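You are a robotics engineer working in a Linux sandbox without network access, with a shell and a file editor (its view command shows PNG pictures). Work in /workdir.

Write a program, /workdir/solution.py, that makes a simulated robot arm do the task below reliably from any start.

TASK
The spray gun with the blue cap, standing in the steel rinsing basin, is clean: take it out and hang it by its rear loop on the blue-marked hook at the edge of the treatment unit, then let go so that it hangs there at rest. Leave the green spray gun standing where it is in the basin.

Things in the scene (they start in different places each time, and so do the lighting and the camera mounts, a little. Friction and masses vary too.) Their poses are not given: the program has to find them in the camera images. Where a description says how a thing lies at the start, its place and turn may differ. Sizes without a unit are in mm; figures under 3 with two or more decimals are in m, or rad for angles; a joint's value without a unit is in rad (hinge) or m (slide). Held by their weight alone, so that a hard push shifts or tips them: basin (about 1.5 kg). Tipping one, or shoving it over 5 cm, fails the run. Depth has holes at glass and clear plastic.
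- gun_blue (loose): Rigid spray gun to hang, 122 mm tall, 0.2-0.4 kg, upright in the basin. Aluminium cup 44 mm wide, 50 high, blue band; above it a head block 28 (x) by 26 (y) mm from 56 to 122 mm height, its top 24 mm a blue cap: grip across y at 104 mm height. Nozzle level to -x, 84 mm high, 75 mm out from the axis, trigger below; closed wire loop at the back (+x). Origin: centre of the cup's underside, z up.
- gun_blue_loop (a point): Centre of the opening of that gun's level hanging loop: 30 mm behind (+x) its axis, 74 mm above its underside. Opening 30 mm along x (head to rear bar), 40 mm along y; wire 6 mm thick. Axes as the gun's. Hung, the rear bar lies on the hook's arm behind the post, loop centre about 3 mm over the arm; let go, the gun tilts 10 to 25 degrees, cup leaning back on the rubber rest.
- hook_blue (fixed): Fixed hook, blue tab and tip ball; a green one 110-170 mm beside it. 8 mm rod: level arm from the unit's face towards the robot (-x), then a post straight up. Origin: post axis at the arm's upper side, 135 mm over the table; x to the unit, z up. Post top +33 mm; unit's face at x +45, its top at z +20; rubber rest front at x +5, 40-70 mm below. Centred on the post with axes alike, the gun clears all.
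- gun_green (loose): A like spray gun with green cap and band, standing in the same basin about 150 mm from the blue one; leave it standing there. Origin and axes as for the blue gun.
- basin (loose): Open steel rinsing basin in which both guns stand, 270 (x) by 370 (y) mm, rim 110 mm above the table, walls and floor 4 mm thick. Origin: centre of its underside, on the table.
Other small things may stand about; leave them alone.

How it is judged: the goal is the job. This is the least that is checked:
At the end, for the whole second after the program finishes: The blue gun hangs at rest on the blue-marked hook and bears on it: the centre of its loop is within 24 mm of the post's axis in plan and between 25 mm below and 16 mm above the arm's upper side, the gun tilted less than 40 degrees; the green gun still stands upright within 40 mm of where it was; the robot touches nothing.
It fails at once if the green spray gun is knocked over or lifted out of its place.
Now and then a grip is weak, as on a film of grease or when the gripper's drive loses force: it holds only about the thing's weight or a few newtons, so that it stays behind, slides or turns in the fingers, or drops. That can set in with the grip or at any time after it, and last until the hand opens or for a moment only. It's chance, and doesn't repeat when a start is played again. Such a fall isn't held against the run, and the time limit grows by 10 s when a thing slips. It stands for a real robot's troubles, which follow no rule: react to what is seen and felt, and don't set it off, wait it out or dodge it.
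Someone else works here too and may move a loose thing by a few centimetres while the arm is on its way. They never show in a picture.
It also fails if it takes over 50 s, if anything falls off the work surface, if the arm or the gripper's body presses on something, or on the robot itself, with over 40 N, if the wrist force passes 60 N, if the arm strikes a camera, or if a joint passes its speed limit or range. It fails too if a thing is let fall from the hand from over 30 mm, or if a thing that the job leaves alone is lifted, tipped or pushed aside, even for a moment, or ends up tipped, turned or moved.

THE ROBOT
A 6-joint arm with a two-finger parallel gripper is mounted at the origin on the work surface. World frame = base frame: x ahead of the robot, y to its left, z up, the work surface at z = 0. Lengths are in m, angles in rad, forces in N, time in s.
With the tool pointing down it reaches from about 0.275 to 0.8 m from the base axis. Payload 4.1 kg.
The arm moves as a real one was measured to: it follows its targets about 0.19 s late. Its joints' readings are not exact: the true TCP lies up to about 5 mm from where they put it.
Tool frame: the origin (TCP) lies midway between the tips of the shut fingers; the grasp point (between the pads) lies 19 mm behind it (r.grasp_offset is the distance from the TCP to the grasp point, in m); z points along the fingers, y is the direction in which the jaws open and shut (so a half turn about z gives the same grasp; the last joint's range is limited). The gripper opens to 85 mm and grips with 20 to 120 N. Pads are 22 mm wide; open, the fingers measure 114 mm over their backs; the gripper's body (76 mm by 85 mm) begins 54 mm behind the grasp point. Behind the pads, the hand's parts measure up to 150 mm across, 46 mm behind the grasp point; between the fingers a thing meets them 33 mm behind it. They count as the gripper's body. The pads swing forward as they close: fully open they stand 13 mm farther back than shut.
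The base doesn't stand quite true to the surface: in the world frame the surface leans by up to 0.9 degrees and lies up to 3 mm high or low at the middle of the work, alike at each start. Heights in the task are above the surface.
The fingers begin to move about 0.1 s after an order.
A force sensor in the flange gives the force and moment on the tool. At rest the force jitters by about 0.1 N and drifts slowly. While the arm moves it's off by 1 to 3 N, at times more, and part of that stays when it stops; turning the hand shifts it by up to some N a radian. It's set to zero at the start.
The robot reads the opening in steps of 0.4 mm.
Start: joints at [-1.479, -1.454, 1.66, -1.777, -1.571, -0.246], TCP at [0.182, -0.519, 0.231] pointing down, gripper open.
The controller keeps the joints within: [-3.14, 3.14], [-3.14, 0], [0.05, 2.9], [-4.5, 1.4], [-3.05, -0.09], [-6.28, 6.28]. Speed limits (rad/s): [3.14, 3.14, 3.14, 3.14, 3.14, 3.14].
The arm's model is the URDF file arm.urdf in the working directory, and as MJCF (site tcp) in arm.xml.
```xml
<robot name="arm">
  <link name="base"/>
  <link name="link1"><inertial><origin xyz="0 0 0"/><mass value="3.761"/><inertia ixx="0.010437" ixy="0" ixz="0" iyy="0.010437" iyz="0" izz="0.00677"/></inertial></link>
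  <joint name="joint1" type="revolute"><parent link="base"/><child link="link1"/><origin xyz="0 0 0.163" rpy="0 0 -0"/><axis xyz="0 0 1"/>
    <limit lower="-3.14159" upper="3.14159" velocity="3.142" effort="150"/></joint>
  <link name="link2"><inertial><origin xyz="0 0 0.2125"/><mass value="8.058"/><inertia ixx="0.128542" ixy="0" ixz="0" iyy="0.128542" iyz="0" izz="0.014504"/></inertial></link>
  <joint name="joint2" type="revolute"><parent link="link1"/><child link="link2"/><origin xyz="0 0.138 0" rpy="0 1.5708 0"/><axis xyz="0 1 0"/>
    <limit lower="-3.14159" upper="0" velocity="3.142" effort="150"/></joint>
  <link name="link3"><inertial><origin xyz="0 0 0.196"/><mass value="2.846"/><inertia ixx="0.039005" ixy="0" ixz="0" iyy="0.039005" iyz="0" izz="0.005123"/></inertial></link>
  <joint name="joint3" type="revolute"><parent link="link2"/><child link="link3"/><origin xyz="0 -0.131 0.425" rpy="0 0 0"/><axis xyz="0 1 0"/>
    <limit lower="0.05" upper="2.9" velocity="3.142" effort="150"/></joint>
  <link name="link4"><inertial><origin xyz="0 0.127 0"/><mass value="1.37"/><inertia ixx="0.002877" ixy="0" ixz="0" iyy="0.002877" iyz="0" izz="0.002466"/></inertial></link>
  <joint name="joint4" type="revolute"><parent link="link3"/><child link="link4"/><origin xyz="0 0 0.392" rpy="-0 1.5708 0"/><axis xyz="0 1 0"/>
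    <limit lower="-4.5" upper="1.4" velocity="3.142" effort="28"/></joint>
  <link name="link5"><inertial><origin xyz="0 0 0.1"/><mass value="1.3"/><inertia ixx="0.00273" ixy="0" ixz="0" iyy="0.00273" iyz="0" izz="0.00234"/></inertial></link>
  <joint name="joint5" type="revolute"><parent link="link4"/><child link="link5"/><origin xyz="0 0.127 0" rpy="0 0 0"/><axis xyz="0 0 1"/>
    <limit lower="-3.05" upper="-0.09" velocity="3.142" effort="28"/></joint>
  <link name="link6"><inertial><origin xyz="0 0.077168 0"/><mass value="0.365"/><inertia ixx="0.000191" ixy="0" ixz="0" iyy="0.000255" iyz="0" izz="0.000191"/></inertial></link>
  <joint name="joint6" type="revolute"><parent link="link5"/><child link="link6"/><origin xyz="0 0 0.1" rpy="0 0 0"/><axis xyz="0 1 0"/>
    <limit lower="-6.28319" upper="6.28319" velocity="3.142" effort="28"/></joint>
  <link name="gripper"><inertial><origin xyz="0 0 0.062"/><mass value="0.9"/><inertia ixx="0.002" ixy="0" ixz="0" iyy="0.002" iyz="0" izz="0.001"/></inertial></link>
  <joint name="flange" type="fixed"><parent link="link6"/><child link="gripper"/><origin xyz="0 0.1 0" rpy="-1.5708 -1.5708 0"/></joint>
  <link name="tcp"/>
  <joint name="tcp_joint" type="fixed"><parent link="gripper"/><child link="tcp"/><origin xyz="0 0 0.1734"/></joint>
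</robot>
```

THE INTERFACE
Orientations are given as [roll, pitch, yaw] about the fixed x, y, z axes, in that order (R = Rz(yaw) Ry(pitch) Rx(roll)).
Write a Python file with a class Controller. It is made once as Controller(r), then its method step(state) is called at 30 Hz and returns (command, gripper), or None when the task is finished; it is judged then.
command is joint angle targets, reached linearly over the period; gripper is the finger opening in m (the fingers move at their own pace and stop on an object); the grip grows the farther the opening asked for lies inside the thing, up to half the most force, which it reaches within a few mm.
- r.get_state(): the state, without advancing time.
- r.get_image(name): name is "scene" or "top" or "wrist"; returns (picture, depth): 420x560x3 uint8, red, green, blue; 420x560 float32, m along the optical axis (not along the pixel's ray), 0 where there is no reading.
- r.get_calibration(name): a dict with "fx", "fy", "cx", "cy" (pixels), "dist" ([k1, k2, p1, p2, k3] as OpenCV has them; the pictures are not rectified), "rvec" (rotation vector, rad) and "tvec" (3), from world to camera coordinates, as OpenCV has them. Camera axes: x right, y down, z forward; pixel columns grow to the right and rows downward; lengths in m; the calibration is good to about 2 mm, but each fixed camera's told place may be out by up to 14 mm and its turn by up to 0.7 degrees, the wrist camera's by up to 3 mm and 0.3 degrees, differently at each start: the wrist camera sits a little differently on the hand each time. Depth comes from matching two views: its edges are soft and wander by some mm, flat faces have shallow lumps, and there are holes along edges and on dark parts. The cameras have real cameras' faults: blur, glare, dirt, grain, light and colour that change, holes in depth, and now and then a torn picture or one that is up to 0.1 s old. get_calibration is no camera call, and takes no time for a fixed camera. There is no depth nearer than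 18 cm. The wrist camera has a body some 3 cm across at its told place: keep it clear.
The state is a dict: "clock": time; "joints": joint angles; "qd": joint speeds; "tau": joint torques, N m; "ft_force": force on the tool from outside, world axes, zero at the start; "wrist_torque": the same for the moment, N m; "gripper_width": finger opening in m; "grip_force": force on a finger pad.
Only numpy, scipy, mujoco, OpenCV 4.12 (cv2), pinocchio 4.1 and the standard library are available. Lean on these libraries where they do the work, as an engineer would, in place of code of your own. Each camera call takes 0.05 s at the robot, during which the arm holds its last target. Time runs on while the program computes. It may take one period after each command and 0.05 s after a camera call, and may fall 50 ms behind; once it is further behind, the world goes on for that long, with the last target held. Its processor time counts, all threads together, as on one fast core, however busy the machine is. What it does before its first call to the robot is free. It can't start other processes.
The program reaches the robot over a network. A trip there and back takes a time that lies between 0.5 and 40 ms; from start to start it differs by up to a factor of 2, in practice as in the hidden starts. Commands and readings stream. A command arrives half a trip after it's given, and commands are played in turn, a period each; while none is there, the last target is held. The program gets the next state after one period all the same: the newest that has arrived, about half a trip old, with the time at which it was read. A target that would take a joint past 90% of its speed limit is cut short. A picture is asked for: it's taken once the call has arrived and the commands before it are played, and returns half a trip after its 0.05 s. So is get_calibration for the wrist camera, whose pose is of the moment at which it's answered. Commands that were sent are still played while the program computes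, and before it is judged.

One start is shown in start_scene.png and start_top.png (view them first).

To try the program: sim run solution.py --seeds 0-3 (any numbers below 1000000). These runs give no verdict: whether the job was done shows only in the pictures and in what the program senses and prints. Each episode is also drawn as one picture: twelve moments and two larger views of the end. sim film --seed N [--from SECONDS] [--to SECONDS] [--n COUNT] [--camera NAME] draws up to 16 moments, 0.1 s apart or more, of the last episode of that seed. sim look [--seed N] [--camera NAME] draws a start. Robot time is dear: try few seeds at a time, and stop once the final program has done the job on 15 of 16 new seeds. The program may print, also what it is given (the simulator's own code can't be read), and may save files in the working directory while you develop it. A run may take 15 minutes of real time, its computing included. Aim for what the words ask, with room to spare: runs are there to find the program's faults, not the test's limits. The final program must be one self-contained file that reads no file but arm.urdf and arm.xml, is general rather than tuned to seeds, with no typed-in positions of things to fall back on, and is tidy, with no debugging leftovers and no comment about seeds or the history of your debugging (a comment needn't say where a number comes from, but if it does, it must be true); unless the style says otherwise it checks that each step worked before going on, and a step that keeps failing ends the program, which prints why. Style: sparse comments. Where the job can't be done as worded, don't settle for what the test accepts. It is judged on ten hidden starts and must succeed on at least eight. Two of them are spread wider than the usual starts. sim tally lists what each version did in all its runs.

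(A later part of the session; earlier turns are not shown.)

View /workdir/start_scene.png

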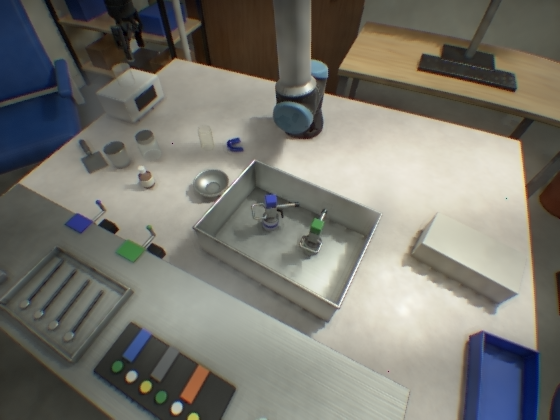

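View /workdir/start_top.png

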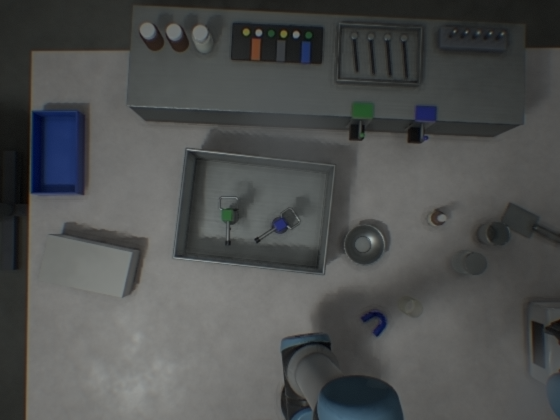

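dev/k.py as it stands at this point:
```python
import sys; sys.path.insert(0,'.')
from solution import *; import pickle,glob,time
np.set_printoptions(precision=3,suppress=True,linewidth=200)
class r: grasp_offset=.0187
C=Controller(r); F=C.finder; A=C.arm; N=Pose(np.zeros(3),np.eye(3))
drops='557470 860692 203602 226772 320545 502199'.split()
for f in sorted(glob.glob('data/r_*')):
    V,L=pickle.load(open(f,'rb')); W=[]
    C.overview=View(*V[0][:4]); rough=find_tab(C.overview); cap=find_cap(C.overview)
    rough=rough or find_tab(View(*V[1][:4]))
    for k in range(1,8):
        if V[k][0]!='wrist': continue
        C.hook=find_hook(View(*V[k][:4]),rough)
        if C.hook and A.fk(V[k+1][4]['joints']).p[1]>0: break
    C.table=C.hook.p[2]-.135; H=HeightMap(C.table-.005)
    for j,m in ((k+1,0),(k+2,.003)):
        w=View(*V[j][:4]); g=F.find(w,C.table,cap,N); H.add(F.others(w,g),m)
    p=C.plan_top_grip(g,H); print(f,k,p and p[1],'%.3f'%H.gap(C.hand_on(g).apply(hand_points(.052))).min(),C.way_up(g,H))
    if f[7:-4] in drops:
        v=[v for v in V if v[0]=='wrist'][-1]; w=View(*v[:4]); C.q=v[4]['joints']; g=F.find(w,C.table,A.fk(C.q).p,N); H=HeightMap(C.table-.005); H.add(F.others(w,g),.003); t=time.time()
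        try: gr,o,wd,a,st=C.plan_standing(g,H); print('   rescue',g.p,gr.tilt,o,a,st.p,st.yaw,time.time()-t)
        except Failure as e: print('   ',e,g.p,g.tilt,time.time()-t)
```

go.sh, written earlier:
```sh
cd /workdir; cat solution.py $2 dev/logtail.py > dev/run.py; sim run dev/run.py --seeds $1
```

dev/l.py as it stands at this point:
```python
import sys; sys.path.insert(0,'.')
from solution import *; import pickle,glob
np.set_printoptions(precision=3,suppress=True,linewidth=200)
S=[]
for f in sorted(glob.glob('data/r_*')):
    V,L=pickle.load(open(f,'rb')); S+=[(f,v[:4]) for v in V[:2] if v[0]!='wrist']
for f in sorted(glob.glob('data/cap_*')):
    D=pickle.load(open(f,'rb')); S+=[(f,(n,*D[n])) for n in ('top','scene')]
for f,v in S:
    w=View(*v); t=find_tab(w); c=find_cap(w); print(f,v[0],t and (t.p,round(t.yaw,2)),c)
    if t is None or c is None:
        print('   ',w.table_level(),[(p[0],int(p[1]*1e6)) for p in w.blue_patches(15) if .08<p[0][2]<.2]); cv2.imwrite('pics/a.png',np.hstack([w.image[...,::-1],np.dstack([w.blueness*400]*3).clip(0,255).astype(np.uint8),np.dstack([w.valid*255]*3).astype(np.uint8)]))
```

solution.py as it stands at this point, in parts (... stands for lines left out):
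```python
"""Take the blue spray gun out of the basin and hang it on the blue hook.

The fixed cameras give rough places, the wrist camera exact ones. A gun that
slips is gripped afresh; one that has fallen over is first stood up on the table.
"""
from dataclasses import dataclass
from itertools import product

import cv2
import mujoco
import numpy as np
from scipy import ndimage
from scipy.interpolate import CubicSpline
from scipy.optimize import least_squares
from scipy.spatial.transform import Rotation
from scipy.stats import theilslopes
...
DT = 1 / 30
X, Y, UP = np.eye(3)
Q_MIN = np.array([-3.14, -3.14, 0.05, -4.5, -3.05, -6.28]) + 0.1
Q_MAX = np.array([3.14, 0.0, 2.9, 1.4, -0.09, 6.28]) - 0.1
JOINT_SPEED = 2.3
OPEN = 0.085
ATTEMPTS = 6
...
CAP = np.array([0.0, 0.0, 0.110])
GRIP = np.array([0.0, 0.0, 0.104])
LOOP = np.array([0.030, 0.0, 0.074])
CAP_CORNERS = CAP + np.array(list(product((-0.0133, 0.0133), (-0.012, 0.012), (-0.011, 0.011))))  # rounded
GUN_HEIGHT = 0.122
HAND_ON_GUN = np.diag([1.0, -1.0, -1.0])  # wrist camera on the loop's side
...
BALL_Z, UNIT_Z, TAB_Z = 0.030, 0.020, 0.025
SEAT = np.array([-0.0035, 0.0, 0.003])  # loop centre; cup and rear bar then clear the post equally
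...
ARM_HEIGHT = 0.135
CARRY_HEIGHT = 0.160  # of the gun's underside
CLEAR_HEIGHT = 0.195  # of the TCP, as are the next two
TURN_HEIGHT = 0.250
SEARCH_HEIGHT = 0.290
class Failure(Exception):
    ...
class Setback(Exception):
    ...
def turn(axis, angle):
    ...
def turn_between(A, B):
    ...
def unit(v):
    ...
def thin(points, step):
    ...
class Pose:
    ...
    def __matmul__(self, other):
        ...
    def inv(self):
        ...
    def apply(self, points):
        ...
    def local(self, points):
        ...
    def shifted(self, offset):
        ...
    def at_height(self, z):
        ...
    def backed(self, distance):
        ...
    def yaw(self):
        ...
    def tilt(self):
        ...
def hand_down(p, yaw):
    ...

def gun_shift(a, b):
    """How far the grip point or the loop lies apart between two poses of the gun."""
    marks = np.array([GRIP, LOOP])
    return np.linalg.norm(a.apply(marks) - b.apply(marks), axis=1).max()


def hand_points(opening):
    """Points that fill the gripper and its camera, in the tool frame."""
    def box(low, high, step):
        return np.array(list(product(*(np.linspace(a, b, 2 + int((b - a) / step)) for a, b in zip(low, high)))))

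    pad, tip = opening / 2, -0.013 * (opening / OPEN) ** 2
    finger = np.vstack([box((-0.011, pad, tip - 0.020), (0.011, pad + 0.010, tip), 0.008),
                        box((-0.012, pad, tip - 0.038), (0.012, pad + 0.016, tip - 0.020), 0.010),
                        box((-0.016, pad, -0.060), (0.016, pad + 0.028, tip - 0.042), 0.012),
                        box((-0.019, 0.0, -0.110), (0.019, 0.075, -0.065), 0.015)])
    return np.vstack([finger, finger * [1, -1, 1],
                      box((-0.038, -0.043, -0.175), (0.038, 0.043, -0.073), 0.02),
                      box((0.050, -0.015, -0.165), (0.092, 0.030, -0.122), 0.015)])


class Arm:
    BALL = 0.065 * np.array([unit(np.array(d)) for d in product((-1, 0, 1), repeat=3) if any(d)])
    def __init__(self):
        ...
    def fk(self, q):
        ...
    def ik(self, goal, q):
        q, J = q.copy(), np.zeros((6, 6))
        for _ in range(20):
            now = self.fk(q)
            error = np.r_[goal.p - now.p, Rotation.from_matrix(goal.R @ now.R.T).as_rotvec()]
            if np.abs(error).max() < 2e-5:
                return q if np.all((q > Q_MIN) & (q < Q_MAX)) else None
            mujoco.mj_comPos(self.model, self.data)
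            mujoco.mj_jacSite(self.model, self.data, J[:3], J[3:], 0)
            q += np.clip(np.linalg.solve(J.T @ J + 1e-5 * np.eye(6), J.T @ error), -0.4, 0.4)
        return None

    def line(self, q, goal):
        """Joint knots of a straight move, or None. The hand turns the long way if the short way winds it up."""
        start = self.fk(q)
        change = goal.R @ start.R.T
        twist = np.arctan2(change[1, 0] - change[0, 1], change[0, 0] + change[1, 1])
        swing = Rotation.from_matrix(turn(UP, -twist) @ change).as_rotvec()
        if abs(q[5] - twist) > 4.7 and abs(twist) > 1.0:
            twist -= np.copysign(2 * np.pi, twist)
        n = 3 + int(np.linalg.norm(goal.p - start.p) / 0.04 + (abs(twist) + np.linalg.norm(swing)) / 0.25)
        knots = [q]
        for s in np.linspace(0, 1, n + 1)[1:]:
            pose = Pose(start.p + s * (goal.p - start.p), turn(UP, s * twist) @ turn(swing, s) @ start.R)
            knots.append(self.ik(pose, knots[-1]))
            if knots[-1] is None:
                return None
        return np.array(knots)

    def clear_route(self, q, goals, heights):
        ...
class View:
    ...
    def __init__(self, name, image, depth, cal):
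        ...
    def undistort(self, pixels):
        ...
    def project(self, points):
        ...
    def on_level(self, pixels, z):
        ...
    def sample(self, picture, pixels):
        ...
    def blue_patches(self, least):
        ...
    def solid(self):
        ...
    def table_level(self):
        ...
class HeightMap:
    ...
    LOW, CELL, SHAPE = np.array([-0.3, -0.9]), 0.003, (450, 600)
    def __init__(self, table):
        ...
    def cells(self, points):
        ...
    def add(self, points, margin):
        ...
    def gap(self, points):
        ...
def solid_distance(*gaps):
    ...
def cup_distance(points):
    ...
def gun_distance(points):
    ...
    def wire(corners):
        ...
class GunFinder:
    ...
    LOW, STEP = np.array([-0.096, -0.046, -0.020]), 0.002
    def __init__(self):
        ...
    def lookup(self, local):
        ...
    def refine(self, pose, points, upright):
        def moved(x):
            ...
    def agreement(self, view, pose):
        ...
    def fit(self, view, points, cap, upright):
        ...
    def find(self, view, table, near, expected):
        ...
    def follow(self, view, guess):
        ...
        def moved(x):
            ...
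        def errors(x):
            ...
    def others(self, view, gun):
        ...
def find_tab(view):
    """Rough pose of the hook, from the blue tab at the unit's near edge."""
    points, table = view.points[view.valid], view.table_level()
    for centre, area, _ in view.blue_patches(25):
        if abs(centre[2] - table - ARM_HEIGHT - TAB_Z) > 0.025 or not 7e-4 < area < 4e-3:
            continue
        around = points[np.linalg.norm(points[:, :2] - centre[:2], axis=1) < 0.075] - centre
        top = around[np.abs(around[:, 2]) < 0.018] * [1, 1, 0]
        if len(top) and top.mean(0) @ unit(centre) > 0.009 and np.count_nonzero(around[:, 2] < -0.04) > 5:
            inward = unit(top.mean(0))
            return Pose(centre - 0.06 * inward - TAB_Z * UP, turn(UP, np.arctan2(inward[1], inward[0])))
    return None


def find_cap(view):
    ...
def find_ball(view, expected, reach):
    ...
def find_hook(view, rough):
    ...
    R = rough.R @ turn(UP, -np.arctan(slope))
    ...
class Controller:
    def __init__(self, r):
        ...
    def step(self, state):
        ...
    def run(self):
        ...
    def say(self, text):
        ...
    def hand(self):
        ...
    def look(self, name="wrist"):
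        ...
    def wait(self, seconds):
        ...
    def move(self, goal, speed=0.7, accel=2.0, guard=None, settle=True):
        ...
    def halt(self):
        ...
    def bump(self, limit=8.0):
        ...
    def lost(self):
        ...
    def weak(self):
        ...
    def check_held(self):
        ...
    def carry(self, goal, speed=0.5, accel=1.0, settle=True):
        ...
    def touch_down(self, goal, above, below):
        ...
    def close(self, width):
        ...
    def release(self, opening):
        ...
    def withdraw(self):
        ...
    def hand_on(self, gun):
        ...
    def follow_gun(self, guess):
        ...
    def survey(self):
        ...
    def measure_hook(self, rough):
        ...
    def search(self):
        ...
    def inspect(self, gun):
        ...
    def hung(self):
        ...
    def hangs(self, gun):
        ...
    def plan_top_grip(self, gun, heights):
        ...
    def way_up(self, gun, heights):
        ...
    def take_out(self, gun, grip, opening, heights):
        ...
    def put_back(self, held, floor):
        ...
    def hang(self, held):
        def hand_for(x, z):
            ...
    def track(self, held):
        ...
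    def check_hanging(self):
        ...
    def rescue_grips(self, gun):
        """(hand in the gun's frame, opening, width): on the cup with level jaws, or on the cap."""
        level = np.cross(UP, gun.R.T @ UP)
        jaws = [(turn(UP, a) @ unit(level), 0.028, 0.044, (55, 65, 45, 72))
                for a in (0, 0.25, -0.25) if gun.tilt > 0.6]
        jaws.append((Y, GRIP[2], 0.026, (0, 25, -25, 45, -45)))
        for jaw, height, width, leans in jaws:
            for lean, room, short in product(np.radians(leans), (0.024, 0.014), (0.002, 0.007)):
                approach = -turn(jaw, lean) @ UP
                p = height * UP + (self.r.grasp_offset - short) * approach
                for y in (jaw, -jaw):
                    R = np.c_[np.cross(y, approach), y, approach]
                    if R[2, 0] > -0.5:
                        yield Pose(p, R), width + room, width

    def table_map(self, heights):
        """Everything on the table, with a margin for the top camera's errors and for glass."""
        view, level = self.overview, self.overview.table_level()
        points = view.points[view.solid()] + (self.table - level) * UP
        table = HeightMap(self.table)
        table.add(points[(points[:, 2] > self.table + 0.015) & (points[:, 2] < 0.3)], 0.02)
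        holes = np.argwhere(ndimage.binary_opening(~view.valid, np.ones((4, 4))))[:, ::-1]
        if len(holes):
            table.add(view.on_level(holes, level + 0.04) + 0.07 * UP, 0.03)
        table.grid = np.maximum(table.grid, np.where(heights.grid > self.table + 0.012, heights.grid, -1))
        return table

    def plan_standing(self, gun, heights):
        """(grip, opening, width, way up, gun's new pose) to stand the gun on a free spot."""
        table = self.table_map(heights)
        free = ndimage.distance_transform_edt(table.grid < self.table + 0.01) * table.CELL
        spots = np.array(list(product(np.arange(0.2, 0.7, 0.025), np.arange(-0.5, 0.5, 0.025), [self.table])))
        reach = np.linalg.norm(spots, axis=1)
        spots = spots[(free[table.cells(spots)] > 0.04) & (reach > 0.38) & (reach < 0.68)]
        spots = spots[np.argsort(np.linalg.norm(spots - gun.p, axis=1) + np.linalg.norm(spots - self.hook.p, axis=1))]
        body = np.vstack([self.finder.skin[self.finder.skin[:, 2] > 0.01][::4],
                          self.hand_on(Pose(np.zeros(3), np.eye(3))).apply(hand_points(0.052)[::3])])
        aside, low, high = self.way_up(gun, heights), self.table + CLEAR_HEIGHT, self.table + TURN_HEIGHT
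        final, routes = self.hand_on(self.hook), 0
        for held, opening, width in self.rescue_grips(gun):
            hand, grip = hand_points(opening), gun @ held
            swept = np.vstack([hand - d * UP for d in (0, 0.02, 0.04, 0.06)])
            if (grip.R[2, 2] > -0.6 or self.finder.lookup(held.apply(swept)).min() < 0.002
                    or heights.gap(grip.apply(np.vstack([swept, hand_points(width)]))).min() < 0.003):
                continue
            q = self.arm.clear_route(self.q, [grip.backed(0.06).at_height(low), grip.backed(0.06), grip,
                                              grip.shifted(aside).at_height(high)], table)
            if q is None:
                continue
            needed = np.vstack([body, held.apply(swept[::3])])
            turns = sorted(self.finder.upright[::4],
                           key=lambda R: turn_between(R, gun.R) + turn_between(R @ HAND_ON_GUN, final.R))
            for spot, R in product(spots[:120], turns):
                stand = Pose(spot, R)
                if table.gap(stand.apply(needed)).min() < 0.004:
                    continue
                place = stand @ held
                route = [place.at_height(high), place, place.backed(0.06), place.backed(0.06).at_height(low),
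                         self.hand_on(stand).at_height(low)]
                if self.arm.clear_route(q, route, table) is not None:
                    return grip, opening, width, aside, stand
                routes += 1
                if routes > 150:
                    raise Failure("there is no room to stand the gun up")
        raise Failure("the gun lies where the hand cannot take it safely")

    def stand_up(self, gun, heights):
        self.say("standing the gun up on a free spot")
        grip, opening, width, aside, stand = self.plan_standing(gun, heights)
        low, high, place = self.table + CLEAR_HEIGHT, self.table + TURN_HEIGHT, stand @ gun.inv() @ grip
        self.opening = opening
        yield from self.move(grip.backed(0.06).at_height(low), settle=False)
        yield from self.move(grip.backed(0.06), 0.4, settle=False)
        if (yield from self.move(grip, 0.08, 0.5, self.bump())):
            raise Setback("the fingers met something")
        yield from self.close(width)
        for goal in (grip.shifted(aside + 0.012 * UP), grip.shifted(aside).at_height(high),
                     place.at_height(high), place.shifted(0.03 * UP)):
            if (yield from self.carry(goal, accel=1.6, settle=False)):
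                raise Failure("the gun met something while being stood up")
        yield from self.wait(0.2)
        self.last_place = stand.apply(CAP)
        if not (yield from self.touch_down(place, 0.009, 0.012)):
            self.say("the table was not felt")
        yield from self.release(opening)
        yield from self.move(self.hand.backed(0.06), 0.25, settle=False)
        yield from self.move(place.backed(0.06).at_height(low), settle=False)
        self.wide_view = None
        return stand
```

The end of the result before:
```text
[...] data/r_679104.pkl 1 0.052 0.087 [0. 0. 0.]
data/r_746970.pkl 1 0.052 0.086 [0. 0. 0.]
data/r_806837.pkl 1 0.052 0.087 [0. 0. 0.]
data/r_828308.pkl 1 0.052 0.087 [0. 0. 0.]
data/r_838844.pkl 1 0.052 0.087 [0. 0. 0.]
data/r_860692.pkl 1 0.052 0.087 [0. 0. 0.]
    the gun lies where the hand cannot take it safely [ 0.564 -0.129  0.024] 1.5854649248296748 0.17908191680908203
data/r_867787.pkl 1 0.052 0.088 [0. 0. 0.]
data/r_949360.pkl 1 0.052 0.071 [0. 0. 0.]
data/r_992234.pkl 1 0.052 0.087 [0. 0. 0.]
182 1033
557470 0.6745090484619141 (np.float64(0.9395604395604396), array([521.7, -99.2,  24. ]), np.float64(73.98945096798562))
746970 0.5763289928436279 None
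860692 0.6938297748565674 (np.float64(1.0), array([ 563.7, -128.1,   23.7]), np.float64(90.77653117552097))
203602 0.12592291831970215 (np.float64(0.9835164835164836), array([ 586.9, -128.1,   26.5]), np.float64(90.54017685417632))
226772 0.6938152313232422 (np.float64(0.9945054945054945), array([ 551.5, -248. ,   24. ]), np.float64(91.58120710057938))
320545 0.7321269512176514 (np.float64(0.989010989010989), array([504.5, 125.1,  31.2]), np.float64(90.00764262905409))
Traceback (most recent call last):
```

```bash
cd /workdir; python - <<'E'
s=open('solution.py').read()
def between(a,b,new):
    global s
    i=s.index(a); j=s.index(b,i); s=s[:i]+new+s[j:]
between("        around = points[np.linalg.norm(points[:, :2] - centre[:2], axis=1) < 0.075]","    return None",'''        around = points[np.linalg.norm(points[:, :2] - centre[:2], axis=1) < 0.15] - centre
        top = around[np.abs(around[:, 2]) < 0.018]
        yaws = np.arctan2(centre[1], centre[0]) + np.radians(np.arange(-60, 61, 2))
        edges = np.percentile(top[:, :2] @ [np.cos(yaws), np.sin(yaws)], 3, axis=0)
        if edges.max() > -0.04:
            R = turn(UP, yaws[edges.argmax()])
            return Pose(centre - R @ [0.06, 0, TAB_Z], R)
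''')
open('solution.py','w').write(s)
s=open('dev/k.py').read()
s=s.replace("    V,L=pickle","    if len(sys.argv)>1 and f[7:-4] not in drops: continue\n    V,L=pickle")
s+='''        if len(sys.argv)>1:
          T=C.table_map(H); cv2.imwrite('pics/a.png',cv2.resize(cv2.applyColorMap(np.clip(T.grid/.2*255,0,255).astype(np.uint8),cv2.COLORMAP_TURBO)[::-1,::-1],None,fx=2,fy=2))
          for held,o,wd in list(C.rescue_grips(g))[:16]:
            hand=hand_points(o); grip=g@held; sw=np.vstack([hand - d * UP for d in (0, 0.02, 0.04, 0.06)]); a=F.lookup(held.apply(sw)); al=np.vstack([sw,hand_points(wd)]); b=H.gap(grip.apply(al))
            print('     %.2f o%.3f'%(grip.R[2,2],o),'self %.3f'%a.min(),sw[a.argmin()],held.apply(sw)[a.argmin()],'map %.4f'%b.min(),al[b.argmin()],C.arm.clear_route(C.q,[grip.backed(0.06).at_height(.2), grip.backed(0.06), grip],T) is not None)
'''
open('dev/k.py','w').write(s)
E
python dev/l.py | grep  -e None -e 203602 -e 502199 -e cap_;  OMP_NUM_THREADS=1 python dev/k.py 1
```

View /workdir/pics/a.png

```text
data/r_203602.pkl top (array([ 0.647, -0.224,  0.134]), np.float64(-0.07)) [0.527 0.336 0.12 ]
data/r_203602.pkl scene (array([ 0.648, -0.212,  0.133]), np.float64(-0.05)) [0.522 0.346 0.12 ]
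data/r_502199.pkl top (array([ 0.629, -0.156,  0.137]), np.float64(0.02)) [0.497 0.19  0.122]
data/r_502199.pkl scene (array([ 0.644, -0.153,  0.137]), np.float64(0.03)) [0.513 0.2   0.122]
data/cap_1799214714143.pkl top (array([ 0.652, -0.28 ,  0.139]), np.float64(0.05)) [0.489 0.272 0.124]
data/cap_1799214714143.pkl scene (array([ 0.656, -0.266,  0.132]), np.float64(0.03)) [0.493 0.286 0.116]
data/cap_1799214714204.pkl top (array([ 0.646, -0.242,  0.147]), np.float64(-0.05)) [0.481 0.347 0.135]
data/cap_1799214714204.pkl scene (array([ 0.635, -0.232,  0.124]), np.float64(-0.05)) [0.47  0.355 0.117]
data/cap_1799214714301.pkl top (array([ 0.669, -0.187,  0.127]), np.float64(0.11)) [0.486 0.147 0.11 ]
data/cap_1799214714301.pkl scene (array([ 0.688, -0.203,  0.132]), np.float64(0.09)) [0.51  0.129 0.116]
data/cap_1799214715997.pkl top (array([ 0.656, -0.237,  0.136]), np.float64(-0.08)) [0.533 0.22  0.125]
data/cap_1799214715997.pkl scene (array([ 0.644, -0.238,  0.143]), np.float64(-0.05)) [0.523 0.215 0.137]
data/cap_1799214720138.pkl top (array([ 0.661, -0.085,  0.13 ]), np.float64(-0.05)) [0.466 0.236 0.114]
data/cap_1799214720138.pkl scene (array([ 0.669, -0.09 ,  0.14 ]), np.float64(-0.02)) [0.471 0.23  0.125]
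data/cap_1799214720200.pkl top (array([ 0.632, -0.191,  0.123]), np.float64(-0.07)) [0.498 0.268 0.111]
data/cap_1799214720200.pkl scene (array([ 0.638, -0.196,  0.144]), np.float64(-0.03)) [0.499 0.265 0.135]
data/r_203602.pkl 4 0.052 0.088 [0. 0. 0.]
    the gun lies where the hand cannot take it safely [ 0.587 -0.128  0.026] 1.581616969128787 0.11391425132751465
     -0.81 o0.068 self -0.003 [ 0.011 -0.034 -0.015] [-0.035  0.     0.036] map 0.0028 [ 0.011  0.027 -0.003] True
     -0.81 o0.068 self -0.001 [ 0.019  0.037 -0.065] [ 0.044 -0.024  0.074] map 0.0069 [ 0.011  0.027 -0.003] True
     -0.81 o0.058 self -0.001 [ 0.019  0.025 -0.065] [ 0.03  -0.023  0.071] map 0.0028 [ 0.011  0.027 -0.003] True
     -0.81 o0.058 self -0.001 [ 0.011 -0.034 -0.013] [-0.034 -0.002  0.038] map 0.0069 [ 0.011  0.027 -0.003] True
     -0.90 o0.068 self -0.001 [ 0.011 -0.034 -0.015] [-0.035 -0.001  0.037] map 0.0033 [ 0.011  0.027 -0.003] True
     -0.90 o0.068 self -0.003 [ 0.011 -0.034 -0.008] [-0.035  0.     0.037] map 0.0078 [ 0.011  0.032 -0.003] True
     -0.90 o0.058 self -0.003 [ 0.011 -0.034 -0.013] [-0.035  0.001  0.036] map 0.0033 [ 0.011  0.027 -0.003] True
     -0.90 o0.058 self -0.000 [ 0.011 -0.034 -0.006] [-0.035  0.002  0.036] map 0.0078 [ 0.011  0.032 -0.003] True
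     -0.70 o0.068 self -0.002 [ 0.038  0.009 -0.073] [ 0.011 -0.011  0.095] map -0.0281 [ 0.092  0.03  -0.205] False
     -0.70 o0.068 self -0.003 [ 0.016  0.043 -0.06 ] [ 0.047 -0.013  0.073] map -0.0248 [ 0.092  0.03  -0.205] False
     -0.70 o0.058 self -0.002 [ 0.038  0.009 -0.073] [ 0.011 -0.011  0.095] map -0.0281 [ 0.092  0.03  -0.205] False
     -0.70 o0.058 self -0.003 [ 0.011 -0.034 -0.013] [-0.035 -0.     0.036] map -0.0248 [ 0.092  0.03  -0.205] False
     -0.95 o0.068 self -0.001 [ 0.011 -0.034 -0.015] [-0.034 -0.002  0.038] map 0.0039 [ 0.011  0.032 -0.003] True
     -0.95 o0.068 self -0.002 [ 0.011 -0.034 -0.008] [-0.035 -0.001  0.037] map 0.0087 [ 0.011  0.032 -0.003] True
     -0.95 o0.058 self -0.002 [ 0.011 -0.034 -0.013] [-0.035 -0.     0.037] map 0.0039 [ 0.011  0.032 -0.003] True
     -0.95 o0.058 self -0.000 [ 0.011 -0.034 -0.006] [-0.035  0.001  0.037] map 0.0087 [ 0.011  0.032 -0.003] True
data/r_226772.pkl 3 0.052 0.088 [0. 0. 0.]
   rescue [ 0.551 -0.248  0.024] 2.626657665923731 0.057999999999999996 [0. 0. 0.] [ 0.25  -0.375  0.005] 2.0943951023931953 0.4169743061065674
     -0.81 o0.068 self -0.001 [ 0.011  0.034 -0.015] [-0.035 -0.001  0.036] map 0.0034 [ 0.011  0.027 -0.003] True
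     -0.81 o0.068 self -0.001 [ 0.011  0.034 -0.015] [-0.034  0.003  0.039] map 0.0098 [ 0.011  0.044 -0.008] True
     -0.81 o0.058 self -0.001 [ 0.011  0.034 -0.019] [-0.034  0.002  0.039] map 0.0034 [ 0.011  0.027 -0.003] True
     -0.81 o0.058 self -0.001 [ 0.011  0.034 -0.013] [-0.034  0.001  0.038] map 0.0088 [ 0.011 -0.039 -0.006] True
     -0.90 o0.068 self -0.002 [ 0.011  0.034 -0.015] [-0.035  0.     0.037] map 0.0062 [ 0.004  0.027 -0.003] True
     -0.90 o0.068 self -0.001 [ 0.011  0.034 -0.008] [-0.035 -0.001  0.037] map 0.0111 [ 0.011  0.044 -0.008] True
     -0.90 o0.058 self -0.001 [ 0.011  0.034 -0.013] [-0.035 -0.002  0.036] map 0.0058 [ 0.011  0.039 -0.006] True
     -0.90 o0.058 self -0.001 [ 0.011  0.034 -0.013] [-0.034  0.003  0.038] map 0.0100 [ 0.011 -0.039 -0.006] True
     -0.69 o0.068 self -0.001 [ 0.038 -0.009 -0.073] [0.011 0.011 0.095] map 0.0026 [ 0.011  0.027 -0.003] True
     -0.69 o0.068 self -0.001 [ 0.016 -0.043 -0.06 ] [0.047 0.014 0.073] map 0.0069 [ 0.011  0.027 -0.003] True
     -0.69 o0.058 self -0.002 [ 0.011  0.034 -0.019] [-0.034  0.001  0.038] map 0.0026 [ 0.011  0.027 -0.003] True
     -0.69 o0.058 self -0.003 [ 0.011  0.034 -0.013] [-0.035 -0.     0.036] map 0.0069 [ 0.011  0.027 -0.003] True
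     -0.95 o0.068 self -0.001 [ 0.011  0.034 -0.015] [-0.034  0.002  0.038] map 0.0060 [ 0.004  0.027 -0.003] True
     -0.95 o0.068 self -0.002 [ 0.011  0.034 -0.008] [-0.035 -0.     0.037] map 0.0107 [ 0.004  0.032 -0.003] True
     -0.95 o0.058 self -0.002 [ 0.011  0.034 -0.013] [-0.035 -0.001  0.037] map 0.0060 [ 0.004  0.027 -0.003] True
     -0.95 o0.058 self -0.000 [ 0.011  0.034 -0.006] [-0.035 -0.002  0.037] map 0.0103 [ 0.011 -0.039 -0.006] True
data/r_320545.pkl 3 0.052 0.087 [0. 0. 0.]
    the gun lies where the hand cannot take it safely [0.504 0.125 0.031] 1.5711962064952183 0.1288928985595703
     -0.82 o0.068 self -0.001 [ 0.011  0.034 -0.015] [-0.035 -0.002  0.036] map -0.0292 [ 0.078 -0.004 -0.122] True
     -0.82 o0.068 self -0.001 [ 0.011  0.034 -0.015] [-0.034  0.002  0.039] map -0.0339 [ 0.038  0.043 -0.09 ] True
     -0.82 o0.058 self -0.001 [ 0.011  0.034 -0.019] [-0.034  0.002  0.039] map -0.0292 [ 0.078 -0.004 -0.122] True
     -0.82 o0.058 self -0.002 [ 0.011  0.034 -0.013] [-0.034  0.001  0.038] map -0.0339 [ 0.038  0.043 -0.09 ] True
     -0.91 o0.068 self -0.002 [ 0.011  0.034 -0.015] [-0.035 -0.     0.037] map -0.0108 [ 0.092 -0.004 -0.122] True
     -0.91 o0.068 self -0.001 [ 0.011  0.034 -0.008] [-0.035 -0.002  0.037] map -0.0040 [ 0.092 -0.004 -0.122] True
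     -0.91 o0.058 self -0.001 [ 0.011  0.034 -0.013] [-0.035 -0.002  0.036] map -0.0108 [ 0.092 -0.004 -0.122] True
     -0.91 o0.058 self -0.001 [ 0.011  0.034 -0.013] [-0.034  0.002  0.038] map -0.0040 [ 0.092 -0.004 -0.122] True
     -0.71 o0.068 self -0.001 [ 0.038 -0.009 -0.073] [0.011 0.011 0.095] map -0.0525 [ 0.038  0.043 -0.093] True
     -0.71 o0.068 self -0.002 [ 0.011  0.034 -0.015] [-0.034  0.001  0.038] map -0.0511 [ 0.038  0.043 -0.09 ] True
     -0.71 o0.058 self -0.002 [ 0.011  0.034 -0.019] [-0.035  0.     0.038] map -0.0525 [ 0.038  0.043 -0.093] True
     -0.71 o0.058 self -0.003 [ 0.011  0.034 -0.013] [-0.035 -0.001  0.036] map -0.0511 [ 0.038  0.043 -0.09 ] True
     -0.95 o0.068 self -0.001 [ 0.011  0.034 -0.015] [-0.034  0.001  0.038] map 0.0012 [ 0.092 -0.004 -0.122] True
     -0.95 o0.068 self -0.002 [ 0.011  0.034 -0.008] [-0.035 -0.001  0.037] map 0.0060 [ 0.092 -0.004 -0.122] True
     -0.95 o0.058 self -0.001 [ 0.011  0.034 -0.013] [-0.035 -0.001  0.037] map 0.0012 [ 0.092 -0.004 -0.122] True
     -0.95 o0.058 self -0.000 [ 0.011  0.034 -0.006] [-0.035 -0.003  0.037] map 0.0060 [ 0.092 -0.004 -0.122] True
data/r_502199.pkl 2 0.052 0.088 [0. 0. 0.]
    the gun lies where the hand cannot take it safely [0.491 0.193 0.03 ] 1.5565818302564407 0.10684752464294434
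     -0.83 o0.068 self -0.003 [ 0.011 -0.034 -0.015] [-0.035  0.     0.036] map -0.0708 [ 0.016  0.062 -0.05 ] True
     -0.83 o0.068 self -0.001 [ 0.019  0.037 -0.065] [ 0.044 -0.024  0.074] map -0.0669 [ 0.016  0.062 -0.05 ] True
     -0.83 o0.058 self -0.001 [ 0.019  0.025 -0.065] [ 0.031 -0.023  0.071] map -0.0655 [ 0.038  0.043 -0.073] True
     -0.83 o0.058 self -0.001 [ 0.011 -0.034 -0.013] [-0.034 -0.002  0.038] map -0.0620 [ 0.038  0.043 -0.073] True
     -0.91 o0.068 self -0.001 [ 0.011 -0.034 -0.015] [-0.035 -0.001  0.037] map -0.0569 [ 0.016  0.062 -0.06 ] True
     -0.91 o0.068 self -0.003 [ 0.011 -0.034 -0.008] [-0.035  0.     0.037] map -0.0523 [ 0.016  0.062 -0.06 ] True
     -0.91 o0.058 self -0.003 [ 0.011 -0.034 -0.013] [-0.035  0.001  0.036] map -0.0545 [ 0.019  0.062 -0.065] True
     -0.91 o0.058 self -0.000 [ 0.011 -0.034 -0.006] [-0.035  0.002  0.036] map -0.0504 [ 0.019  0.062 -0.065] True
     -0.72 o0.068 self -0.002 [ 0.038  0.009 -0.073] [ 0.011 -0.011  0.095] map -0.0807 [ 0.092 -0.015 -0.122] True
     -0.72 o0.068 self -0.003 [ 0.016  0.043 -0.06 ] [ 0.047 -0.013  0.073] map -0.0771 [ 0.092 -0.015 -0.122] True
     -0.72 o0.058 self -0.002 [ 0.038  0.009 -0.073] [ 0.011 -0.011  0.095] map -0.0807 [ 0.092 -0.015 -0.122] True
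     -0.72 o0.058 self -0.003 [ 0.011 -0.034 -0.013] [-0.035 -0.     0.036] map -0.0771 [ 0.092 -0.015 -0.122] True
     -0.96 o0.068 self -0.001 [ 0.011 -0.034 -0.015] [-0.034 -0.002  0.038] map -0.0501 [ 0.019  0.075 -0.065] True
     -0.96 o0.068 self -0.002 [ 0.011 -0.034 -0.008] [-0.035 -0.001  0.037] map -0.0445 [ 0.019  0.062 -0.065] True
     -0.96 o0.058 self -0.002 [ 0.011 -0.034 -0.013] [-0.035 -0.     0.037] map -0.0501 [ 0.019  0.075 -0.065] True
     -0.96 o0.058 self -0.000 [ 0.011 -0.034 -0.006] [-0.035  0.001  0.037] map -0.0445 [ 0.019  0.062 -0.065] True
data/r_557470.pkl 1 0.052 0.088 [0. 0. 0.]
   rescue [ 0.521 -0.099  0.024] 3.1059300055701713 0.057999999999999996 [0. 0. 0.] [ 0.225 -0.4    0.006] 2.0943951023931953 0.45708155632019043
     -0.95 o0.068 self -0.001 [ 0.019 -0.037 -0.065] [0.047 0.004 0.071] map -0.0097 [ 0.011 -0.044 -0.015] True
     -0.95 o0.068 self -0.002 [ 0.019 -0.012 -0.065] [0.028 0.021 0.074] map -0.0112 [ 0.011 -0.044 -0.008] True
     -0.95 o0.058 self -0.001 [ 0.019 -0.037 -0.065] [0.047 0.004 0.071] map -0.0026 [ 0.012 -0.038 -0.023] True
     -0.95 o0.058 self -0.002 [ 0.019 -0.012 -0.065] [0.028 0.021 0.074] map -0.0012 [ 0.011 -0.039 -0.019] True
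     -0.99 o0.068 self 0.001 [ 0.019 -0.026 -0.073] [0.045 0.023 0.069] map -0.0145 [ 0.011 -0.044 -0.008] True
     -0.99 o0.068 self 0.003 [ 0.019 -0.025 -0.065] [0.043 0.021 0.068] map -0.0095 [ 0.011 -0.044 -0.008] True
     -0.99 o0.058 self 0.001 [ 0.019 -0.026 -0.073] [0.045 0.023 0.069] map -0.0002 [ 0.012 -0.038 -0.023] True
     -0.99 o0.058 self 0.003 [ 0.019 -0.025 -0.065] [0.043 0.021 0.068] map 0.0010 [ 0.011 -0.039 -0.019] True
     -0.87 o0.068 self -0.001 [ 0.004 -0.034 -0.077] [0.05  0.016 0.074] map -0.0059 [ 0.011 -0.044 -0.022] False
     -0.87 o0.068 self -0.003 [ 0.016 -0.043 -0.06 ] [ 0.049 -0.004  0.073] map -0.0069 [ 0.011 -0.044 -0.015] False
     -0.87 o0.058 self -0.002 [ 0.004 -0.029 -0.079] [0.047 0.02  0.075] map -0.0049 [ 0.012 -0.038 -0.023] False
     -0.87 o0.058 self -0.003 [ 0.012 -0.037 -0.066] [0.047 0.006 0.075] map -0.0034 [ 0.011 -0.039 -0.019] False
     -1.00 o0.068 self 0.005 [ 0.011  0.034 -0.008] [-0.035  0.009  0.036] map -0.0132 [ 0.011 -0.044 -0.008] True
     -1.00 o0.068 self 0.008 [ 0.038 -0.026 -0.073] [0.047 0.026 0.083] map -0.0082 [ 0.011 -0.044 -0.008] True
     -1.00 o0.058 self 0.001 [ 0.011  0.029 -0.006] [-0.032  0.004  0.035] map 0.0013 [ 0.012 -0.038 -0.023] True
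     -1.00 o0.058 self 0.006 [ 0.011  0.029 -0.006] [-0.029  0.008  0.037] map 0.0063 [ 0.012 -0.038 -0.023] True
data/r_860692.pkl 1 0.052 0.087 [0. 0. 0.]
    the gun lies where the hand cannot take it safely [ 0.564 -0.129  0.024] 1.5854649248296748 0.213944673538208
     -0.81 o0.068 self -0.003 [ 0.011  0.034 -0.015] [-0.035 -0.     0.036] map 0.0016 [ 0.011 -0.032 -0.003] True
     -0.81 o0.068 self -0.001 [ 0.019 -0.037 -0.065] [0.044 0.024 0.074] map 0.0057 [ 0.011 -0.032 -0.003] True
     -0.81 o0.058 self -0.001 [ 0.019 -0.025 -0.065] [0.031 0.023 0.071] map 0.0016 [ 0.011 -0.032 -0.003] True
     -0.81 o0.058 self -0.001 [ 0.011  0.034 -0.013] [-0.034  0.002  0.038] map 0.0057 [ 0.011 -0.032 -0.003] True
     -0.90 o0.068 self -0.001 [ 0.011  0.034 -0.015] [-0.035  0.001  0.037] map 0.0021 [ 0.011 -0.032 -0.003] True
     -0.90 o0.068 self -0.003 [ 0.011  0.034 -0.008] [-0.035 -0.     0.037] map 0.0066 [ 0.011 -0.027 -0.003] True
     -0.90 o0.058 self -0.003 [ 0.011  0.034 -0.013] [-0.035 -0.001  0.036] map 0.0021 [ 0.011 -0.032 -0.003] True
     -0.90 o0.058 self -0.000 [ 0.011  0.034 -0.006] [-0.035 -0.002  0.036] map 0.0066 [ 0.011 -0.027 -0.003] True
     -0.70 o0.068 self -0.002 [ 0.038 -0.009 -0.073] [0.011 0.011 0.095] map 0.0024 [ 0.011 -0.032 -0.003] True
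     -0.70 o0.068 self -0.003 [ 0.016 -0.043 -0.06 ] [0.047 0.013 0.073] map 0.0052 [ 0.011 -0.032 -0.003] True
     -0.70 o0.058 self -0.002 [ 0.038 -0.009 -0.073] [0.011 0.011 0.095] map 0.0024 [ 0.011 -0.032 -0.003] True
     -0.70 o0.058 self -0.003 [ 0.011  0.034 -0.013] [-0.035  0.     0.036] map 0.0052 [ 0.011 -0.032 -0.003] True
     -0.95 o0.068 self -0.001 [ 0.011  0.034 -0.015] [-0.034  0.002  0.038] map 0.0027 [ 0.011 -0.027 -0.003] True
     -0.95 o0.068 self -0.002 [ 0.011  0.034 -0.008] [-0.035  0.001  0.037] map 0.0074 [ 0.011 -0.032 -0.003] True
     -0.95 o0.058 self -0.002 [ 0.011  0.034 -0.013] [-0.035  0.     0.037] map 0.0027 [ 0.011 -0.027 -0.003] True
     -0.95 o0.058 self -0.000 [ 0.011  0.034 -0.006] [-0.035 -0.001  0.037] map 0.0074 [ 0.011 -0.032 -0.003] True
```

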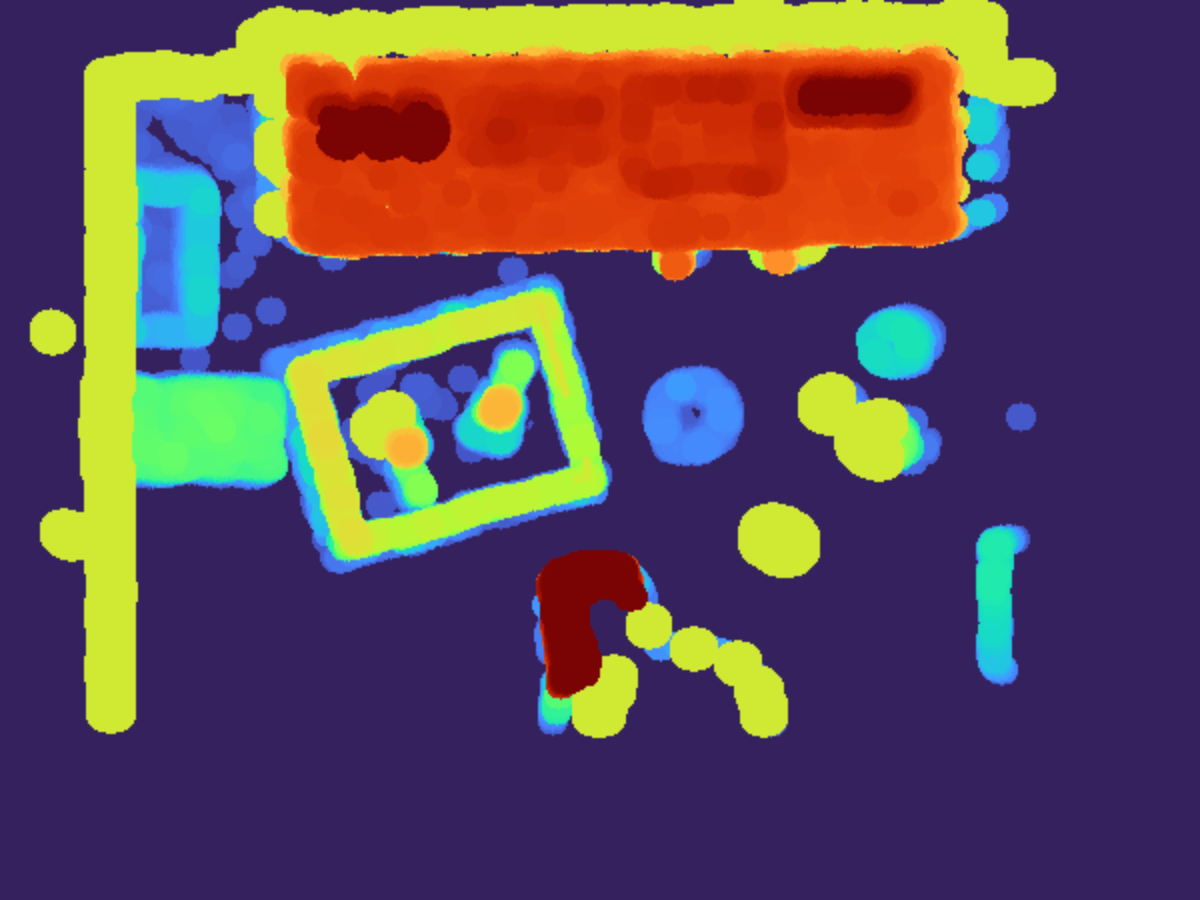

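```bash
cd /workdir; python - <<'E'
s=open('solution.py').read()
def R(a,b):
    global s
    assert s.count(a)==1,a
    s=s.replace(a,b)
def between(a,b,new):
    global s
    i=s.index(a); j=s.index(b,i); s=s[:i]+new+s[j:]
between("        level = np.cross","            for lean, room","""        jaws = [(Y, GRIP[2], 0.026, (0, 25, -25, 45, -45))]
        if gun.tilt > 0.6:
            level = unit(np.cross(UP, gun.R.T @ UP))
            jaws += [(turn(UP, a) @ level, z, 0.044, (60, 50, 68))
                     for a, z in product((0, 0.25, -0.25, 0.5, -0.5), (0.026, 0.018))]
            jaws.append((X, CAP[2], 0.028, (45, -45, 60, -60, 75, -75, 90, -90)))
        for jaw, height, width, leans in jaws:
""")
R("on the cup with level jaws, or on the cap.","across the cap, or across the cup with level jaws.")
between('''        """Everything on the table''','''        table.grid = np.maximum''','''        """Everything on the table, with a margin. Places without depth may hold glass and count as taken."""
        points = self.overview.points[self.overview.valid] + (self.table - self.overview.table_level()) * UP
        points = points[np.abs(points[:, 2] - self.table) < 0.25]
        table = HeightMap(self.table)
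        table.add(points[points[:, 2] > self.table + 0.018], 0.018)
        seen = np.zeros(table.SHAPE, bool)
        seen[table.cells(points)] = True
        unseen = ndimage.distance_transform_edt(~seen) > 2.5
        table.grid = np.maximum(table.grid, self.table + 0.11 * (ndimage.distance_transform_edt(~unseen) < 9))
''')
R("needed = np.vstack([body, held.apply(swept[::3])])","needed = np.vstack([body, held.apply(swept[::2])])")
R('''            needed = np''','''            if held.apply(hand_points(width))[:, 2].min() < 0.004:
                continue
            needed = np''')
R('''            self.say("the table was not felt")''','''            raise Failure("the gun did not come down on the table")''')
open('solution.py','w').write(s)
E
sed -i 's/\[:16\]:/[:0]:/' dev/k.py; OMP_NUM_THREADS=1 python dev/k.py 1
```

View /workdir/pics/a.png

```text
data/r_203602.pkl 4 0.052 0.088 [0. 0. 0.]
   rescue [ 0.587 -0.128  0.026] 2.607173235657604 0.068 [0. 0. 0.] [ 0.575 -0.1    0.007] -0.3490658503988658 0.7623448371887207
data/r_226772.pkl 3 0.052 0.088 [0. 0. 0.]
   rescue [ 0.551 -0.248  0.024] 2.5998589374371854 0.068 [0. 0. 0.] [0.25  0.3   0.005] 0.6981317007977318 1.0716662406921387
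data/r_320545.pkl 3 0.052 0.087 [0. 0. 0.]
    the gun lies where the hand cannot take it safely [0.504 0.125 0.031] 1.5711962064952183 0.4704298973083496
data/r_502199.pkl 2 0.052 0.088 [0. 0. 0.]
    the gun lies where the hand cannot take it safely [0.491 0.193 0.03 ] 1.5565818302564407 0.4588007926940918
data/r_557470.pkl 1 0.052 0.088 [0. 0. 0.]
   rescue [ 0.521 -0.099  0.024] 3.036116835490397 0.057999999999999996 [0. 0. 0.] [0.55  0.    0.006] -2.7925268031909276 0.7721903324127197
data/r_860692.pkl 1 0.052 0.087 [0. 0. 0.]
   rescue [ 0.564 -0.129  0.024] 2.6033252799567164 0.068 [0. 0. 0.] [ 0.575 -0.175  0.004] 3.141592653589793 0.4091033935546875
```

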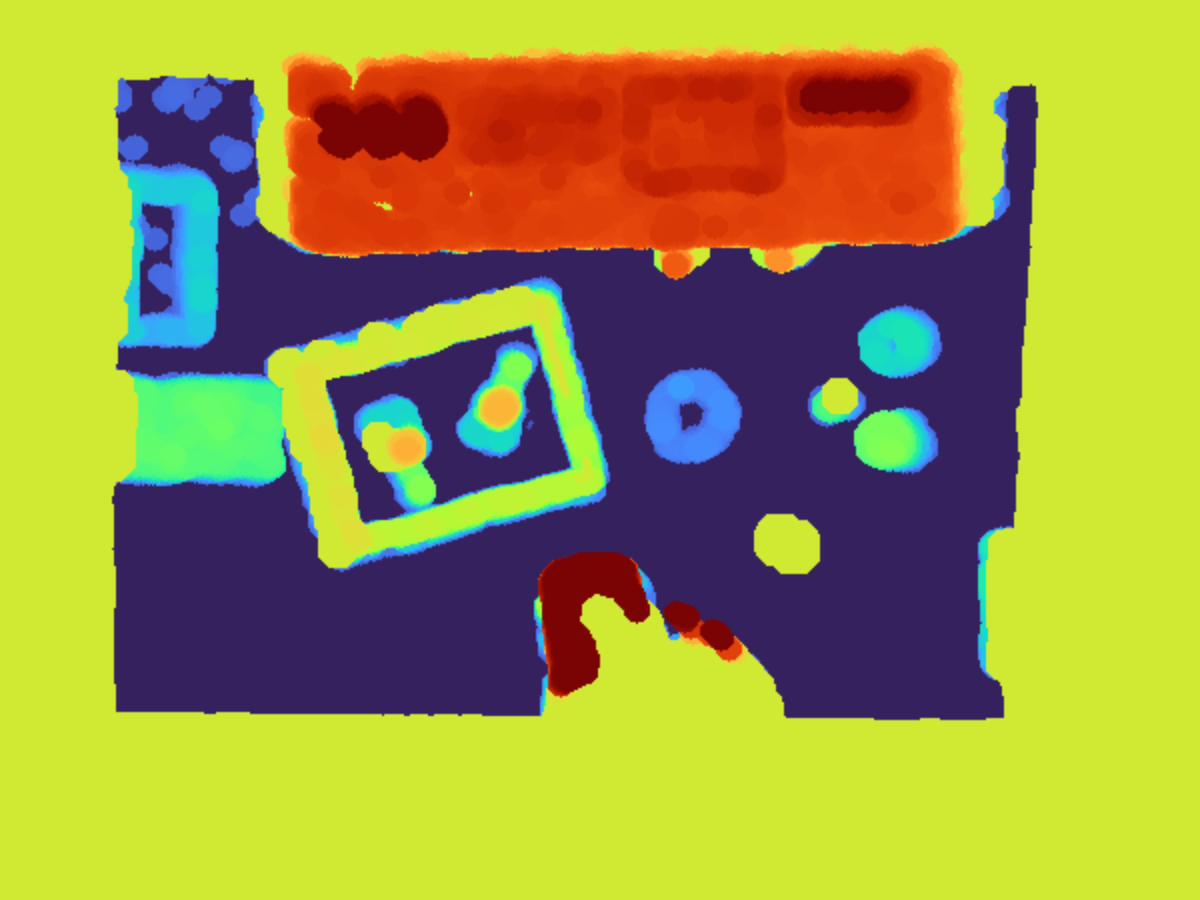

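```bash
cd /workdir; python - <<'E'
s=open('solution.py').read()
def R(a,b):
    global s
    assert s.count(a)==1,a
    s=s.replace(a,b)
def between(a,b,new):
    global s
    i=s.index(a); j=s.index(b,i); s=s[:i]+new+s[j:]
between("        points = self.overview.points[","        seen = np.zeros",'''        points = self.overview.points[self.overview.valid]
        plan = np.c_[points[:, :2], np.ones(len(points))]
        flat = np.abs(points[:, 2] - self.overview.table_level()) < 0.015
        points[:, 2] += self.table - plan @ np.linalg.lstsq(plan[flat], points[flat, 2], rcond=None)[0]
        points = points[np.abs(points[:, 2] - self.table) < 0.25]
        table = HeightMap(self.table)
        table.add(points[points[:, 2] > self.table + 0.012], 0.018)
''')
R('''                    R = np.c_[np.cross(y, approach), y, approach]
                    if R[2, 0] > -0.5:
                        yield Pose(p, R), width + room, width
''','''                    yield Pose(p, np.c_[np.cross(y, approach), y, approach]), width + room, width
''')
R('''            if held.apply(hand_points(width))[:, 2].min() < 0.004:
                continue
''','')
between("            hand, grip = hand_points","                continue",'''            hand, shut, grip = hand_points(opening), hand_points(width), gun @ held
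            swept = np.vstack([hand - d * UP for d in (0, 0.02, 0.04, 0.06)])
            if (grip.R[2, 2] > -0.6 or held.apply(shut)[:, 2].min() < 0.004
                    or self.finder.lookup(held.apply(swept)).min() < 0.002
                    or heights.gap(grip.apply(np.vstack([swept, shut]))).min() < 0.003):
''')
R("def hand_points(","@cache\ndef hand_points(")
R("from itertools","from functools import cache\nfrom itertools")
R("np.arange(-0.5, 0.5, 0.025)","np.arange(-0.42, 0.45, 0.025)")
open('solution.py','w').write(s)
E
OMP_NUM_THREADS=1 python dev/k.py 1; sh dev/go.sh 30-32 | grep -v -e drawn -e printed;  sh dev/go.sh 34-39 dev/drop.py | grep -v -e printed
```

```text
data/r_203602.pkl 4 0.052 0.088 [0. 0. 0.]
   rescue [ 0.587 -0.128  0.026] 2.607173235657604 0.068 [0. 0. 0.] [ 0.55  -0.145  0.007] -0.3490658503988658 0.8358829021453857
data/r_226772.pkl 3 0.052 0.088 [0. 0. 0.]
   rescue [ 0.551 -0.248  0.024] 2.5998589374371854 0.068 [0. 0. 0.] [0.25  0.305 0.005] 0.6981317007977318 0.6464207172393799
data/r_320545.pkl 3 0.052 0.087 [0. 0. 0.]
    the gun lies where the hand cannot take it safely [0.504 0.125 0.031] 1.5711962064952183 0.17898082733154297
data/r_502199.pkl 2 0.052 0.088 [0. 0. 0.]
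    the gun lies where the hand cannot take it safely [0.491 0.193 0.03 ] 1.5565818302564407 0.22377681732177734
data/r_557470.pkl 1 0.052 0.088 [0. 0. 0.]
   rescue [ 0.521 -0.099  0.024] 3.036116835490397 0.057999999999999996 [0. 0. 0.] [ 0.575 -0.045  0.006] 3.141592653589793 0.22387361526489258
data/r_860692.pkl 1 0.052 0.087 [0. 0. 0.]
   rescue [ 0.564 -0.129  0.024] 2.6033252799567164 0.068 [0. 0. 0.] [ 0.55  -0.12   0.004] -2.7925268031909276 0.16179227828979492
seed 30: ran (19.16 s, 0.17 s of it while the program computed)
  peaks (forces smoothed over 0.04 s; joint_speed as a share of its limit): {'wrist_N': 5.69, 'joint_speed': 0.44}
     17.6 s  the gun hangs at rest on the blue hook
    log 858245
seed 31: ran (36.65 s, 0.2 s of it while the program computed)
  peaks (forces smoothed over 0.04 s; joint_speed as a share of its limit): {'wrist_N': 1.97, 'joint_speed': 0.72}
      7.7 s  the gun is no longer where it was
     12.9 s  the gun is no longer where it was
     18.0 s  the gun is no longer where it was
     23.1 s  the gun is no longer where it was
     28.3 s  the gun is no longer where it was
     33.4 s  the gun is no longer where it was
     35.3 s  giving up: the gun does not hang after 6 attempts
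    log 760922
seed 32: ran (27.1 s, 0.23 s of it while the program computed)
  peaks (forces smoothed over 0.04 s; joint_speed as a share of its limit): {'wrist_N': 4.73, 'joint_speed': 0.44}
      8.2 s  the gun did not come up firmly in the hand
     25.6 s  the gun hangs at rest on the blue hook
    log 331276
3 run
seed 34: ran (46.58 s, 1.18 s of it while the program computed)
  peaks (forces smoothed over 0.04 s; joint_speed as a share of its limit): {'wrist_N': 12.49, 'joint_speed': 0.72}
     11.1 s  INJECT drop [ 0.555 -0.053  0.253]
     12.2 s  the gun dropped out of the hand
     15.2 s  standing the gun up on a free spot
     42.8 s  the gun moved 4 mm in the hand
     45.0 s  the gun hangs at rest on the blue hook
    log 824457
seed 35: stopped at 50.00 s: out of time (50.0 s, 11.52 s of it while the program computed)
  peaks (forces smoothed over 0.04 s; joint_speed as a share of its limit): {'wrist_N': 4.34, 'joint_speed': 0.71}
     12.6 s  INJECT drop [0.536 0.012 0.25 ]
     13.9 s  the gun dropped out of the hand
     25.8 s  the gun was not seen clearly
     35.5 s  the gun was not seen clearly
     45.2 s  the gun was not seen clearly
seed 36: stopped at 11.67 s: the force at the wrist passed 60 N (11.67 s, 0.16 s of it while the program computed)
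  peaks (forces smoothed over 0.04 s; joint_speed as a share of its limit): {'wrist_N': 62.86, 'joint_speed': 0.72}
seed 37: ran (47.93 s, 1.03 s of it while the program computed)
  peaks (forces smoothed over 0.04 s; joint_speed as a share of its limit): {'wrist_N': 10.07, 'joint_speed': 0.72}
     12.3 s  INJECT drop [0.459 0.085 0.251]
     13.5 s  the gun dropped out of the hand
     16.6 s  standing the gun up on a free spot
     44.1 s  the gun moved 5 mm in the hand
     46.3 s  the gun hangs at rest on the blue hook
    log 342458
seed 38: stopped at 50.00 s: out of time (50.0 s, 1.41 s of it while the program computed)
  peaks (forces smoothed over 0.04 s; joint_speed as a share of its limit): {'wrist_N': 21.45, 'joint_speed': 0.71}
      8.3 s  the gun did not come up firmly in the hand
     18.6 s  INJECT drop [0.489 0.098 0.252]
     19.8 s  the gun dropped out of the hand
     23.2 s  standing the gun up on a free spot
seed 39: ran (33.22 s, 1.26 s of it while the program computed)
  peaks (forces smoothed over 0.04 s; joint_speed as a share of its limit): {'wrist_N': 7.23, 'joint_speed': 0.61}
     11.7 s  INJECT drop [ 0.55  -0.054  0.251]
     12.5 s  the gun dropped out of the hand
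     15.6 s  standing the gun up on a free spot
     31.6 s  standing the gun up on a free spot
     31.6 s  giving up: the gun lies where the hand cannot take it safely
    log 863497
seed 34 drawn, picture: /workdir/pics/film_49_34.png
seed 35 drawn, picture: /workdir/pics/film_49_35.png
seed 36 drawn, picture: /workdir/pics/film_49_36.png
seed 37 drawn, picture: /workdir/pics/film_49_37.png
seed 38 drawn, picture: /workdir/pics/film_49_38.png
seed 39 drawn, picture: /workdir/pics/film_49_39.png
6 run
```

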